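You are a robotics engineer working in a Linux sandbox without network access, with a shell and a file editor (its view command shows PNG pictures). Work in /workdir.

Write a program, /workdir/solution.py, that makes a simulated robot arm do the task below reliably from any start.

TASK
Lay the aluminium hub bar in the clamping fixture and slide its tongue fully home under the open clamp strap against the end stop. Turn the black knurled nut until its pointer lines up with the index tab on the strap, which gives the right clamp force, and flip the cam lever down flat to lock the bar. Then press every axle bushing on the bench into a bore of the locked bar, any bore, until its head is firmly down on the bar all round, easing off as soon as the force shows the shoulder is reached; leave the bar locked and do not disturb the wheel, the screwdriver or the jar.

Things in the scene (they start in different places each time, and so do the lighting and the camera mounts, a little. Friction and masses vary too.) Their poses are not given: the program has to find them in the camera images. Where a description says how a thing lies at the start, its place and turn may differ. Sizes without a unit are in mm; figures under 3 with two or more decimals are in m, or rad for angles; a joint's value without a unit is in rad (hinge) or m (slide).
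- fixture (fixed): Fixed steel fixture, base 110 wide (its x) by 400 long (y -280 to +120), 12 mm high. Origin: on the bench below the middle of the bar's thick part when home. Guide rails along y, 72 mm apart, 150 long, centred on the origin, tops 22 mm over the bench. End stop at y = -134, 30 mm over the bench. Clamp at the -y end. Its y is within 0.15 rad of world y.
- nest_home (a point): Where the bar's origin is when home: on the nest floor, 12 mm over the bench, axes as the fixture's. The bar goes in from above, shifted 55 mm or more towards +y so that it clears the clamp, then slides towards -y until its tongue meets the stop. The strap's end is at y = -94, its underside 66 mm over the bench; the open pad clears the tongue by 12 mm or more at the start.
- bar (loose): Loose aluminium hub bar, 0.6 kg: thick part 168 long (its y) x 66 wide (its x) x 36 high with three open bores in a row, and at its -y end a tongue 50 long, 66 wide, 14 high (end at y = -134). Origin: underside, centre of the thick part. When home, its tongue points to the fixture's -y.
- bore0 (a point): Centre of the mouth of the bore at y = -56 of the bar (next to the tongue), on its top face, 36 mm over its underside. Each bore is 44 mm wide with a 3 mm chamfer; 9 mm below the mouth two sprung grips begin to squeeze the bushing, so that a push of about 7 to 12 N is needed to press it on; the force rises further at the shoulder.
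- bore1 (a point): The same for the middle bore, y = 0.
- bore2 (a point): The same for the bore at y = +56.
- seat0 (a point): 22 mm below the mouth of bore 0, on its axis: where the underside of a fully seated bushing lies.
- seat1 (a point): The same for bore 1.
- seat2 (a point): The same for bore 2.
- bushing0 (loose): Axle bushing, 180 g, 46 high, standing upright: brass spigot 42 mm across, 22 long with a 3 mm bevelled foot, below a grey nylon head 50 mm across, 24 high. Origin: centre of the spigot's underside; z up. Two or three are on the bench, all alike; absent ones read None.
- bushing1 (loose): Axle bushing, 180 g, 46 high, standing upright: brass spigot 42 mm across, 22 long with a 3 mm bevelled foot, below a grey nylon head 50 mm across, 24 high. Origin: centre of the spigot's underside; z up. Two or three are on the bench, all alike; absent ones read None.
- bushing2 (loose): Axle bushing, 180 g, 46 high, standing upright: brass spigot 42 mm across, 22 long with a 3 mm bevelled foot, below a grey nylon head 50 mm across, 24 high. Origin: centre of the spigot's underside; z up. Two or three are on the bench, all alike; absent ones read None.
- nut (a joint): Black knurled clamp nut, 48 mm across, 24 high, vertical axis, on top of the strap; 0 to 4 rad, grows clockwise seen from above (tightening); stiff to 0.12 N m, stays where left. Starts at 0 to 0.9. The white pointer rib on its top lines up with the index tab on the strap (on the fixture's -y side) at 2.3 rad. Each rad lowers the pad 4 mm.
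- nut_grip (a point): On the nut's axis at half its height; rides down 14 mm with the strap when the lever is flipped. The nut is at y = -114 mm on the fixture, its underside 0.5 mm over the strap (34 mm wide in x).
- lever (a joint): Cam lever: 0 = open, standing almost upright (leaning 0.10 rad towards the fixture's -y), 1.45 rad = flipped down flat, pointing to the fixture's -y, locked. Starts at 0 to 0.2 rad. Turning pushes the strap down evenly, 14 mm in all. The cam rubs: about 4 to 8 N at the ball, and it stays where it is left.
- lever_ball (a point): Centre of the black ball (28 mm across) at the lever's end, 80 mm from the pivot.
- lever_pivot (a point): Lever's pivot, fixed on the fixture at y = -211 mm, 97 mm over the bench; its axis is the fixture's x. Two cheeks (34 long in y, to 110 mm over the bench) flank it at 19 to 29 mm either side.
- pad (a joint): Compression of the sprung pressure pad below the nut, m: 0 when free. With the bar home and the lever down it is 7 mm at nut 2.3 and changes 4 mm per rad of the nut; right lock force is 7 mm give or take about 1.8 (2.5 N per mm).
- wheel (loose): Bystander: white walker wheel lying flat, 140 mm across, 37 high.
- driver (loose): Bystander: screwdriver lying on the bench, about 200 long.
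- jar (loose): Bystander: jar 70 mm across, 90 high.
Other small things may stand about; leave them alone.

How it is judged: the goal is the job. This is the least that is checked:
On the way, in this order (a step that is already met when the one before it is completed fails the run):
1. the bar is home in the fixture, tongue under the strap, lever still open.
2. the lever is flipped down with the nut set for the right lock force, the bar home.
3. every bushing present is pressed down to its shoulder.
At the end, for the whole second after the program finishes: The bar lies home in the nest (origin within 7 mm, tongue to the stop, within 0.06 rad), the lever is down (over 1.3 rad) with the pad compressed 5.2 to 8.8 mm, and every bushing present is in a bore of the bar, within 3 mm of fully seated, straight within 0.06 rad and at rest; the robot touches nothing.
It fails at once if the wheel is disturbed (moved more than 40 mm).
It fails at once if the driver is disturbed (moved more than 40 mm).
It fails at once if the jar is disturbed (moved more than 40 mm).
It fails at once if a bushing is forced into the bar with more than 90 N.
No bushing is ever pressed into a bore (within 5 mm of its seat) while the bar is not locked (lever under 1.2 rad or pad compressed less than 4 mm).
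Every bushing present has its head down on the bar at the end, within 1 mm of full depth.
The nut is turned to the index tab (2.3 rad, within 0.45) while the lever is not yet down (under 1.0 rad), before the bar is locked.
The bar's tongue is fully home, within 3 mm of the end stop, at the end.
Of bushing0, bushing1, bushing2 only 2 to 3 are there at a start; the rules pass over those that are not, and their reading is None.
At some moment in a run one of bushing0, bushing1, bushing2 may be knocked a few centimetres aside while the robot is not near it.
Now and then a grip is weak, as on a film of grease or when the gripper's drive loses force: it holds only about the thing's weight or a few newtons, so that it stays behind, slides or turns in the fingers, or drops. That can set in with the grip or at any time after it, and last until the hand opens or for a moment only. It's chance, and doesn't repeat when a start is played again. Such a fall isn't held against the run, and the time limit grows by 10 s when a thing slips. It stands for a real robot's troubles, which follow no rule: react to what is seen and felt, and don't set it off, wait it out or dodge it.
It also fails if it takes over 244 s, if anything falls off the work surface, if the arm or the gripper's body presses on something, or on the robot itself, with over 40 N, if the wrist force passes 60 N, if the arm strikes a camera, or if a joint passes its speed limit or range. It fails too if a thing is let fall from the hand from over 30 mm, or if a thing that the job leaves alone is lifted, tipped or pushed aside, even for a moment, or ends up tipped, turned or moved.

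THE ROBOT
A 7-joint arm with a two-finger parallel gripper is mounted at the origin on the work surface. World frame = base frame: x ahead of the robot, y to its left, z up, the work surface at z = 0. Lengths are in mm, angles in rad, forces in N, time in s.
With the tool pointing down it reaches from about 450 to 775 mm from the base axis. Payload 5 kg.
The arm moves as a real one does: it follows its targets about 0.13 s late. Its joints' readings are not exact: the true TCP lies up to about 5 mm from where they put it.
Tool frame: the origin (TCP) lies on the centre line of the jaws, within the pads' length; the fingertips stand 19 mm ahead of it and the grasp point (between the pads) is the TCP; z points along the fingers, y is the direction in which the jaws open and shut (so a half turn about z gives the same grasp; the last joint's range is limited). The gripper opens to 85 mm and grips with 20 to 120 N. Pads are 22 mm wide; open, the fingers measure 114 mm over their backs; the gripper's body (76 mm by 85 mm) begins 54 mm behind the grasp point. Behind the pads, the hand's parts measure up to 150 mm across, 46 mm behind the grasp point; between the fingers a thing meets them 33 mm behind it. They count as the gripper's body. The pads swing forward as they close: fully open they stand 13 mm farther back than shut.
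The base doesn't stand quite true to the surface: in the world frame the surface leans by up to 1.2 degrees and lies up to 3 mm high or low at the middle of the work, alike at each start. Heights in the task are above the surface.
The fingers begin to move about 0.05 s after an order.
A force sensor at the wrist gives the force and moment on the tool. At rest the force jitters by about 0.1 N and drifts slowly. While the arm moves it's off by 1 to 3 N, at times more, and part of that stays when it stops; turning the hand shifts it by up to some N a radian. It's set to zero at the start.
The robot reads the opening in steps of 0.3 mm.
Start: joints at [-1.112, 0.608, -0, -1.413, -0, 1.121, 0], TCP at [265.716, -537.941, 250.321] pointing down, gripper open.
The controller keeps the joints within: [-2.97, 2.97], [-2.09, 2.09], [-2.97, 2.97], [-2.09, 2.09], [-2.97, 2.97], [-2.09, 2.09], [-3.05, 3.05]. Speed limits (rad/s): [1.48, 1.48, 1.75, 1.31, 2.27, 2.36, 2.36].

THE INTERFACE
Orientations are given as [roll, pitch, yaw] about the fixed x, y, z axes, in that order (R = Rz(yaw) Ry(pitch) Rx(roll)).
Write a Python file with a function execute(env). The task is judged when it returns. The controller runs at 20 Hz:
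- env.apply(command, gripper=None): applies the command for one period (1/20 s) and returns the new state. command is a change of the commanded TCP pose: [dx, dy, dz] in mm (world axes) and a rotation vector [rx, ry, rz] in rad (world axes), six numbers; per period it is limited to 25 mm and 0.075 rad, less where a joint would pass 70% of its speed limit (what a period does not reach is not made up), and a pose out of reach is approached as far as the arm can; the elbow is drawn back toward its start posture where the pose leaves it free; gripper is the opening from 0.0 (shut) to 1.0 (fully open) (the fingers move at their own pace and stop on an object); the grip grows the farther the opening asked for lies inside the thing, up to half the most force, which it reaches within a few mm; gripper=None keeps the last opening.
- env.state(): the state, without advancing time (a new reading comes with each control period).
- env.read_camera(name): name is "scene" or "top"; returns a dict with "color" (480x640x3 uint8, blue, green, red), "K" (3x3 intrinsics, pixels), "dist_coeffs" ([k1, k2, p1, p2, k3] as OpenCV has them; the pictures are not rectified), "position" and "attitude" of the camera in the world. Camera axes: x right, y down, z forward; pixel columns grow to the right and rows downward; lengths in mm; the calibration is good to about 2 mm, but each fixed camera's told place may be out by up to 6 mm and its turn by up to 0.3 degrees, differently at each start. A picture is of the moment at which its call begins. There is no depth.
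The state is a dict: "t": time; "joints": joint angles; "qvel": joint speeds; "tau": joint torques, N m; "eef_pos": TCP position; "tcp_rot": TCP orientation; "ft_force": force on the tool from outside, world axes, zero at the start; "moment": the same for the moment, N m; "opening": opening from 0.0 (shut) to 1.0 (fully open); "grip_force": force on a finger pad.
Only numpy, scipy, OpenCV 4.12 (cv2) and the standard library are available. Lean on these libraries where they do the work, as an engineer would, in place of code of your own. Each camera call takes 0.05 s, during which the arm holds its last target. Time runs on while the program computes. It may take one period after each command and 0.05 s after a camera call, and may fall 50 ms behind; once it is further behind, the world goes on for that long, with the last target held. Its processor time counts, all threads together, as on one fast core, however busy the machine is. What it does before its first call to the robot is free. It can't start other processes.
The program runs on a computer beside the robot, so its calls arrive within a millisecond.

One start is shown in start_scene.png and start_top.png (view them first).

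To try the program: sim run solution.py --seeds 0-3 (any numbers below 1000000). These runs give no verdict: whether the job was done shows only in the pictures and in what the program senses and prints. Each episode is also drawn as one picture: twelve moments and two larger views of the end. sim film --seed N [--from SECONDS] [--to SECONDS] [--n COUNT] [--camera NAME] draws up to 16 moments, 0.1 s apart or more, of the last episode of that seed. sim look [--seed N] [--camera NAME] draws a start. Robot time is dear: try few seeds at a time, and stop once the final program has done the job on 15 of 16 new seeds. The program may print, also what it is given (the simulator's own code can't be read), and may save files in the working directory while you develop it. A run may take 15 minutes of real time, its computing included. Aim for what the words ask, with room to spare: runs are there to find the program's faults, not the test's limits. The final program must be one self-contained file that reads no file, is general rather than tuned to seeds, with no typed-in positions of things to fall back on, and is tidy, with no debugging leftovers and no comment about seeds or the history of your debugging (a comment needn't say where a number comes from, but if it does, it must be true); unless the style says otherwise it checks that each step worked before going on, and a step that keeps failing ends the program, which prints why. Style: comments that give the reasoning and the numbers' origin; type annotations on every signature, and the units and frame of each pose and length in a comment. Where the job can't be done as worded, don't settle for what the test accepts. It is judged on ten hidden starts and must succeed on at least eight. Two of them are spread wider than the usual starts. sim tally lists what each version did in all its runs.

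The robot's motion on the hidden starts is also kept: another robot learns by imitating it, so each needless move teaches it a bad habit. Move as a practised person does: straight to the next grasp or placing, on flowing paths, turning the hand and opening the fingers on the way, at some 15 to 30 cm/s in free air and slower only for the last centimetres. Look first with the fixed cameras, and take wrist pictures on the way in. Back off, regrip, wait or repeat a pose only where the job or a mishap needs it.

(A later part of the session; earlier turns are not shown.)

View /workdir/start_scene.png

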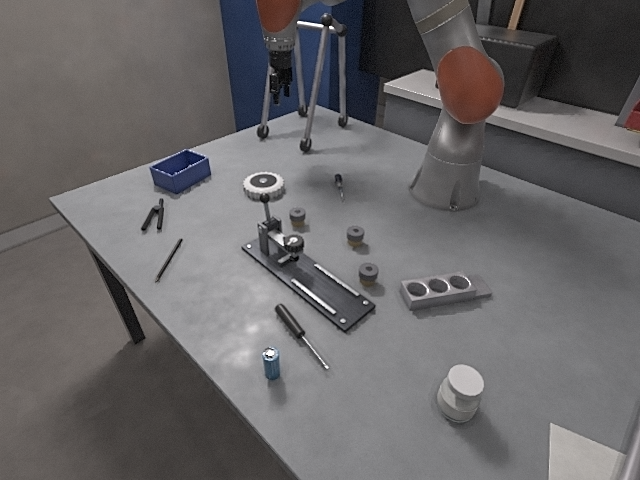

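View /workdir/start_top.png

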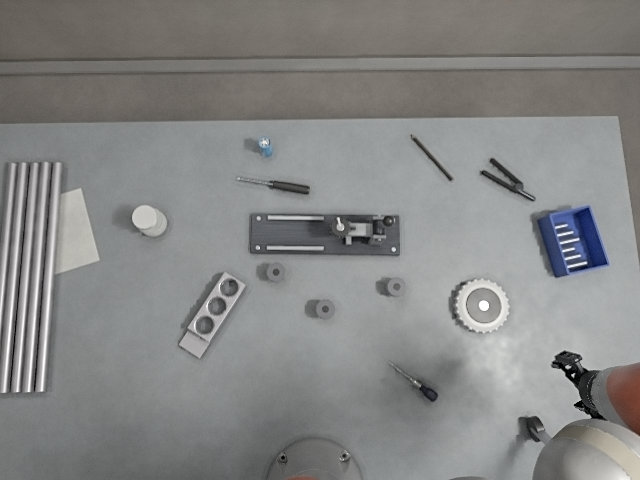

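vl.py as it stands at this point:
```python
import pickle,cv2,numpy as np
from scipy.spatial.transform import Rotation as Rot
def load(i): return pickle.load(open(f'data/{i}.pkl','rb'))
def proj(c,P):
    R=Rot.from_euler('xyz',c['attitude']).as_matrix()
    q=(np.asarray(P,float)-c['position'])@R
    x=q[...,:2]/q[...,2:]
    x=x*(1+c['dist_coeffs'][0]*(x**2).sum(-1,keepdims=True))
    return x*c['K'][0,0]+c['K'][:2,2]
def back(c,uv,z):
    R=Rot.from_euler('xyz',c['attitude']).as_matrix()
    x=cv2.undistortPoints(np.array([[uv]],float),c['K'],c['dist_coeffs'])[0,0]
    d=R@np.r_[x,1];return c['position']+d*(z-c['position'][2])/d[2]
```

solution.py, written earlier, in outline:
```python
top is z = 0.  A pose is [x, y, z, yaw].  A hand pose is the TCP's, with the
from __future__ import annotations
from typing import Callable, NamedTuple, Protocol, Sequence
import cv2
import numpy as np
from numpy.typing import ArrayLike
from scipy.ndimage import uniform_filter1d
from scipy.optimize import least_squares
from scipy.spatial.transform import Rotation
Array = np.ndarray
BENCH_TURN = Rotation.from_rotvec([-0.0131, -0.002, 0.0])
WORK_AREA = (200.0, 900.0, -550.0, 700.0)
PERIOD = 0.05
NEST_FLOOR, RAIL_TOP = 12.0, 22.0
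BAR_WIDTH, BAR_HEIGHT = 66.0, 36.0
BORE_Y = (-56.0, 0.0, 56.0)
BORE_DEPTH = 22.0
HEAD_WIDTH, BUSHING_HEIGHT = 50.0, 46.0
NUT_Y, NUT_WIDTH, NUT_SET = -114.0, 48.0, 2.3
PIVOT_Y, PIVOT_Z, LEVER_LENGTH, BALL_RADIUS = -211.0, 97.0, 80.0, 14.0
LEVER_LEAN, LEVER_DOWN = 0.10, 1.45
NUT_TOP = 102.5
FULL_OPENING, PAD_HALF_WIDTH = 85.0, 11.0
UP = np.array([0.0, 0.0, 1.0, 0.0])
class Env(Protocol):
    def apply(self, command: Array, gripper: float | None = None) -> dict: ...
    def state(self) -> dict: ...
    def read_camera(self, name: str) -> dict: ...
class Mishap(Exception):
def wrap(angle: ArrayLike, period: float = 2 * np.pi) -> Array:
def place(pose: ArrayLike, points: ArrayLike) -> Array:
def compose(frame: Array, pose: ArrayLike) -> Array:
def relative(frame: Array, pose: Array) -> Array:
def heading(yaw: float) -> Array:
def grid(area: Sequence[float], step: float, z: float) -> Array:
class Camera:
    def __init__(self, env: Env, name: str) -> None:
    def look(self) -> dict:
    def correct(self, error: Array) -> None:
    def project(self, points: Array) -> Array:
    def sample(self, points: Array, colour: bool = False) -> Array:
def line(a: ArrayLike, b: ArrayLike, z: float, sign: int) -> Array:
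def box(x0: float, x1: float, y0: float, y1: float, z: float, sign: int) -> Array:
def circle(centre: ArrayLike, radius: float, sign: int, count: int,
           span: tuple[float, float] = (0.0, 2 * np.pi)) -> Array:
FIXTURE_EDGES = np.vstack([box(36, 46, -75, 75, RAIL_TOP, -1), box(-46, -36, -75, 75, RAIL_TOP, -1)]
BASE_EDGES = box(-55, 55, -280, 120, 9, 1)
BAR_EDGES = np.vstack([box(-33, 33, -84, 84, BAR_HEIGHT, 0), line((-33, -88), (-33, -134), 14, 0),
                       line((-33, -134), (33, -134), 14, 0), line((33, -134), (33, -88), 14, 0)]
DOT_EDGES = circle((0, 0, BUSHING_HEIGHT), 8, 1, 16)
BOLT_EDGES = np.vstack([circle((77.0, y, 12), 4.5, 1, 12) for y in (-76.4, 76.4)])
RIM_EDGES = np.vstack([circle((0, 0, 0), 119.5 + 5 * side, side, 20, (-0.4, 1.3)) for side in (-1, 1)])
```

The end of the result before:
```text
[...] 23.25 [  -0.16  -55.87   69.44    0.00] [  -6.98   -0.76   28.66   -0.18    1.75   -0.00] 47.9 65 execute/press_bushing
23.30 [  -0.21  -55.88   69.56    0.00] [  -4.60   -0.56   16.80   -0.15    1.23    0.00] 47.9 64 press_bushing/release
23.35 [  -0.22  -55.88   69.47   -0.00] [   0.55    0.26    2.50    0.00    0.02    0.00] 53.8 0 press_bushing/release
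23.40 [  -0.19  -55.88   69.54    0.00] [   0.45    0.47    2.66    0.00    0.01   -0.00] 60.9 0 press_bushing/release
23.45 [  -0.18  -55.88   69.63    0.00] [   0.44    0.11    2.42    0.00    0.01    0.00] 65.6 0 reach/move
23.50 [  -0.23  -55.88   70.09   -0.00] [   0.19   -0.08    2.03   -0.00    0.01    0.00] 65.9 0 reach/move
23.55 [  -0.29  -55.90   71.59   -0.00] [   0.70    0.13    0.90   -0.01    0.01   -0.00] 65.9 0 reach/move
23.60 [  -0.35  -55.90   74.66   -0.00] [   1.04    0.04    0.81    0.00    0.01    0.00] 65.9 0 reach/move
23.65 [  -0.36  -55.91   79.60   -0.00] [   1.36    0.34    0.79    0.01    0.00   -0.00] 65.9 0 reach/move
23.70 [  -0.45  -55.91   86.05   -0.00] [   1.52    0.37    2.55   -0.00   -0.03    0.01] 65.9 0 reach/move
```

```bash
cd /workdir; cat > t3.py <<'E'
from solution import *
import vl
np.set_printoptions(precision=2,suppress=True,linewidth=200)
class E:
    def __init__(s,i): s.d=vl.load(i)
    def read_camera(s,n): return s.d[n][0]
def disc(cam,plane,radius,border,sign=1):
    distance = np.linalg.norm(grid((-border, border) * 2, plane[1, 0, 0] - plane[0, 0, 0], 0.0), axis=-1)
    score = sign*match(cam.sample(plane), np.clip((distance - radius) / 4 + 0.5, 0, 1))
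    peaks = (score == cv2.dilate(score, np.ones((11, 11)))) & (score > .3)
    o=np.argsort(-score[peaks]);return plane[peaks][o],score[peaks][o]
T=[]
for i in range(16):
    e=E(i);top,sc=Camera(e,'top'),Camera(e,'scene')
    th=[(FIXTURE_EDGES, find_fixture(top), 1.0), (BAR_EDGES, find_bar(top), 0.5)]+[(DOT_EDGES, p, 1.0) for p in find_bushings(top, WORK_AREA)[:3]]
    f,b,*B=align_cameras(top,sc,th)
    j,js=disc(top,grid(WORK_AREA,4.,90),33,40,-1);w,ws=disc(top,grid(WORK_AREA,4.,35),45,52)
    print(i,f,np.array(read_nut(top,f)),np.array(read_nut(sc,f)),'jar',j[0],js[:2],'wheel',w[0],ws[:2],'scene dots',disc(sc,grid(WORK_AREA,2.,46),8,16)[1][:5])
    for p in B:
        a=np.arctan2(*(sc.place-p[:3])[1::-1])
        pts=np.array([[p[:3]+21*heading(a+t)[:3]+[0,0,z] for t in np.linspace(-.5,.5,5)] for z in (7,12)])
        c=sc.sample(pts,True);br=np.median((c[...,2]-c[...,0])/(c[...,2]+c[...,0]))
        print('     ',relative(f,p)[:2],round(np.hypot(*p[:2])),'brass %.2f'%br,contrast(top,DOT_EDGES,p[None]),contrast(sc,DOT_EDGES,p[None]))
    G=grid(WORK_AREA,4.,25);im=np.clip(top.sample(G,True),0,255).astype(np.uint8);ratio=im/np.maximum(cv2.medianBlur(im,51),1)
    m=(ratio.max(2)<.55)|(np.ptp(ratio,axis=2)>.2)|(ratio.min(2)>1.25);im[m]=(0,0,255);T.append(cv2.resize(im[::-1,::-1],None,fx=1.5,fy=1.5))
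cv2.imwrite('pics/z1.png',np.vstack([np.hstack(T[i:i+4]) for i in range(0,16,4)]))
E
python3 t3.py
```

View /workdir/pics/z1.png

```text
0 [716.68  38.65   0.    -0.15] [  0.24 172.83] [  0.3 150.8] jar [700. 342.  90.] [0.79 0.66] wheel [ 492. -422.   35.] [0.86 0.68] scene dots [0.96 0.96 0.68 0.63 0.63]
      [-183.82  -57.2 ] 527 brass 0.10 [0.79] [0.74]
      [-235.68 -132.77] 468 brass 0.11 [0.78] [0.72]
1 [527.78 167.92   0.     0.13] [  0.8  180.03] [  0.92 162.18] jar [660. 410.  90.] [0.77 0.63] wheel [ 548. -426.   35.] [0.88 0.61] scene dots [0.95 0.95 0.71 0.7  0.67]
      [-112.96 -106.58] 433 brass 0.20 [0.8] [0.79]
      [ -65.14 -367.84] 552 brass 0.20 [0.79] [0.77]
2 [614.43 106.2    0.    -0.12] [  0.32 176.29] [  0.36 169.85] jar [688. 398.  90.] [0.82 0.67] wheel [ 516. -458.   35.] [0.88 0.7 ] scene dots [0.97 0.94 0.9  0.68 0.68]
      [ -66.71 -343.83] 554 brass 0.03 [0.81] [0.75]
      [-172.96   35.65] 476 brass 0.18 [0.81] [0.8]
      [-116.89 -153.06] 481 brass 0.19 [0.82] [0.76]
3 [634.85 -31.58   0.     0.02] [  0.54 165.49] [  0.6  171.06] jar [684. 390.  90.] [0.7  0.63] wheel [ 448. -430.   35.] [0.9  0.72] scene dots [0.97 0.96 0.95 0.67 0.65]
      [-158.51  117.  ] 481 brass 0.17 [0.79] [0.81]
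      [-109.26 -304.84] 631 brass 0.01 [0.8] [0.75]
      [-156.72  -98.71] 499 brass 0.18 [0.81] [0.8]
4 [714.37  33.8    0.    -0.13] [  0.76 161.93] [  0.94 110.86] jar [724. 354.  90.] [0.8  0.63] wheel [ 488. -414.   35.] [0.89 0.62] scene dots [0.92 0.89 0.83 0.67 0.67]
      [-260.78 -313.18] 482 brass 0.11 [0.78] [0.64]
      [-178.48  183.84] 609 brass 0.08 [0.8] [0.81]
      [-204.78 -184.25] 503 brass 0.10 [0.74] [0.61]
5 [582.52 191.19   0.    -0.07] [  0.26 171.52] [  0.26 191.25] jar [660. 390.  90.] [0.82 0.65] wheel [ 444. -414.   35.] [0.88 0.59] scene dots [0.97 0.95 0.67 0.67 0.67]
      [-151.92 -145.25] 425 brass 0.17 [0.78] [0.79]
      [-131.81 -267.59] 438 brass 0.17 [0.79] [0.78]
6 [678.84 -24.98   0.    -0.04] [  0.44 155.26] [  0.5  168.95] jar [704. 414.  90.] [0.78 0.63] wheel [ 524. -462.   35.] [0.87 0.62] scene dots [0.95 0.93 0.93 0.78 0.77]
      [-149.04   46.99] 532 brass 0.11 [0.79] [0.76]
      [-251.83 -300.79] 523 brass 0.14 [0.75] [0.72]
      [-216.08    6.93] 463 brass 0.01 [0.78] [0.75]
7 [627.44 116.36   0.    -0.08] [  0.16 156.52] [  0.18 186.65] jar [672. 394.  90.] [0.86 0.65] wheel [ 484. -466.   35.] [0.88 0.68] scene dots [0.97 0.96 0.95 0.64 0.62]
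      [-108.2  -424.31] 569 brass 0.15 [0.77] [0.69]
      [-112.64 -189.1 ] 504 brass 0.08 [0.78] [0.76]
      [-234.63   94.79] 463 brass 0.16 [0.78] [0.75]
8 [549.48  84.03   0.     0.08] [  0.3  162.77] [ 0.26 99.51] jar [736. 370.  90.] [0.83 0.63] wheel [ 468. -438.   35.] [0.86 0.59] scene dots [0.95 0.89 0.83 0.65 0.64]
      [-132.01   58.41] 434 brass 0.10 [0.82] [0.7]
      [-107.75 -139.16] 458 brass 0.09 [0.8] [0.58]
      [-211.39 -377.7 ] 482 brass 0.10 [0.78] [0.69]
9 [573.35  93.94   0.     0.08] [  0.02 162.24] [  0.   174.69] jar [724. 390.  90.] [0.78 0.75] wheel [ 524. -442.   35.] [0.87 0.65] scene dots [0.97 0.96 0.95 0.7  0.67]
      [-118.22  -23.88] 461 brass 0.20 [0.84] [0.82]
      [-116.1    66.79] 477 brass 0.20 [0.81] [0.82]
      [-152.13 -297.44] 495 brass 0.16 [0.79] [0.77]
10 [555.58  99.38   0.    -0.11] [  0.12 158.61] [  0.16 155.44] jar [668. 370.  90.] [0.8  0.63] wheel [ 484. -434.   35.] [0.88 0.71] scene dots [0.96 0.96 0.95 0.67 0.66]
      [-134.12   34.97] 451 brass 0.13 [0.76] [0.8]
      [-115.38 -126.36] 428 brass 0.14 [0.79] [0.77]
      [-128.98 -257.26] 425 brass 0.13 [0.78] [0.75]
11 [575.6  105.07   0.    -0.14] [  0.08 131.88] [  0.08 101.13] jar [712. 326.  90.] [0.78 0.62] wheel [ 472. -458.   35.] [0.86 0.63] scene dots [0.9  0.88 0.74 0.7  0.67]
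      [-194.9    49.54] 430 brass 0.18 [0.75] [0.56]
      [-110.29 -255.29] 451 brass 0.18 [0.76] [0.66]
      [  11.15 -375.56] 598 brass 0.19 [0.76] [0.68]
12 [590.81  80.71   0.    -0.1 ] [  0.64 163.58] [  0.78 156.76] jar [744. 358.  90.] [0.8 0.6] wheel [ 548. -498.   35.] [0.66 0.62] scene dots [0.96 0.95 0.71 0.69 0.69]
      [-140.02  -89.11] 443 brass 0.17 [0.78] [0.73]
      [-147.68 -215.43] 439 brass 0.10 [0.76] [0.7]
13 [656.01  68.79   0.    -0.07] [  0.02 148.66] [  0.02 185.47] jar [740. 410.  90.] [0.82 0.64] wheel [ 492. -446.   35.] [0.88 0.63] scene dots [0.97 0.95 0.66 0.65 0.62]
      [-171.78 -104.23] 478 brass 0.18 [0.76] [0.79]
      [-152.11  105.24] 544 brass 0.16 [0.67] [0.82]
14 [572.27  41.36   0.     0.11] [  0.26 155.64] [  0.28 163.04] jar [732. 414.  90.] [0.84 0.63] wheel [ 472. -474.   35.] [0.89 0.6 ] scene dots [0.96 0.96 0.95 0.69 0.64]
      [-117.01 -187.12] 502 brass 0.00 [0.79] [0.72]
      [-143.1   -65.56] 439 brass 0.15 [0.8] [0.73]
      [-147.39  127.59] 439 brass 0.14 [0.8] [0.74]
15 [655.21 -23.04   0.    -0.14] [  0.14 126.39] [  0.12 181.57] jar [748. 354.  90.] [0.82 0.69] wheel [ 548. -422.   35.] [0.75 0.56] scene dots [0.97 0.96 0.68 0.67 0.66]
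      [-138.35  183.76] 571 brass 0.18 [0.69] [0.8]
      [-181.27 -214.37] 494 brass 0.19 [0.67] [0.77]
```

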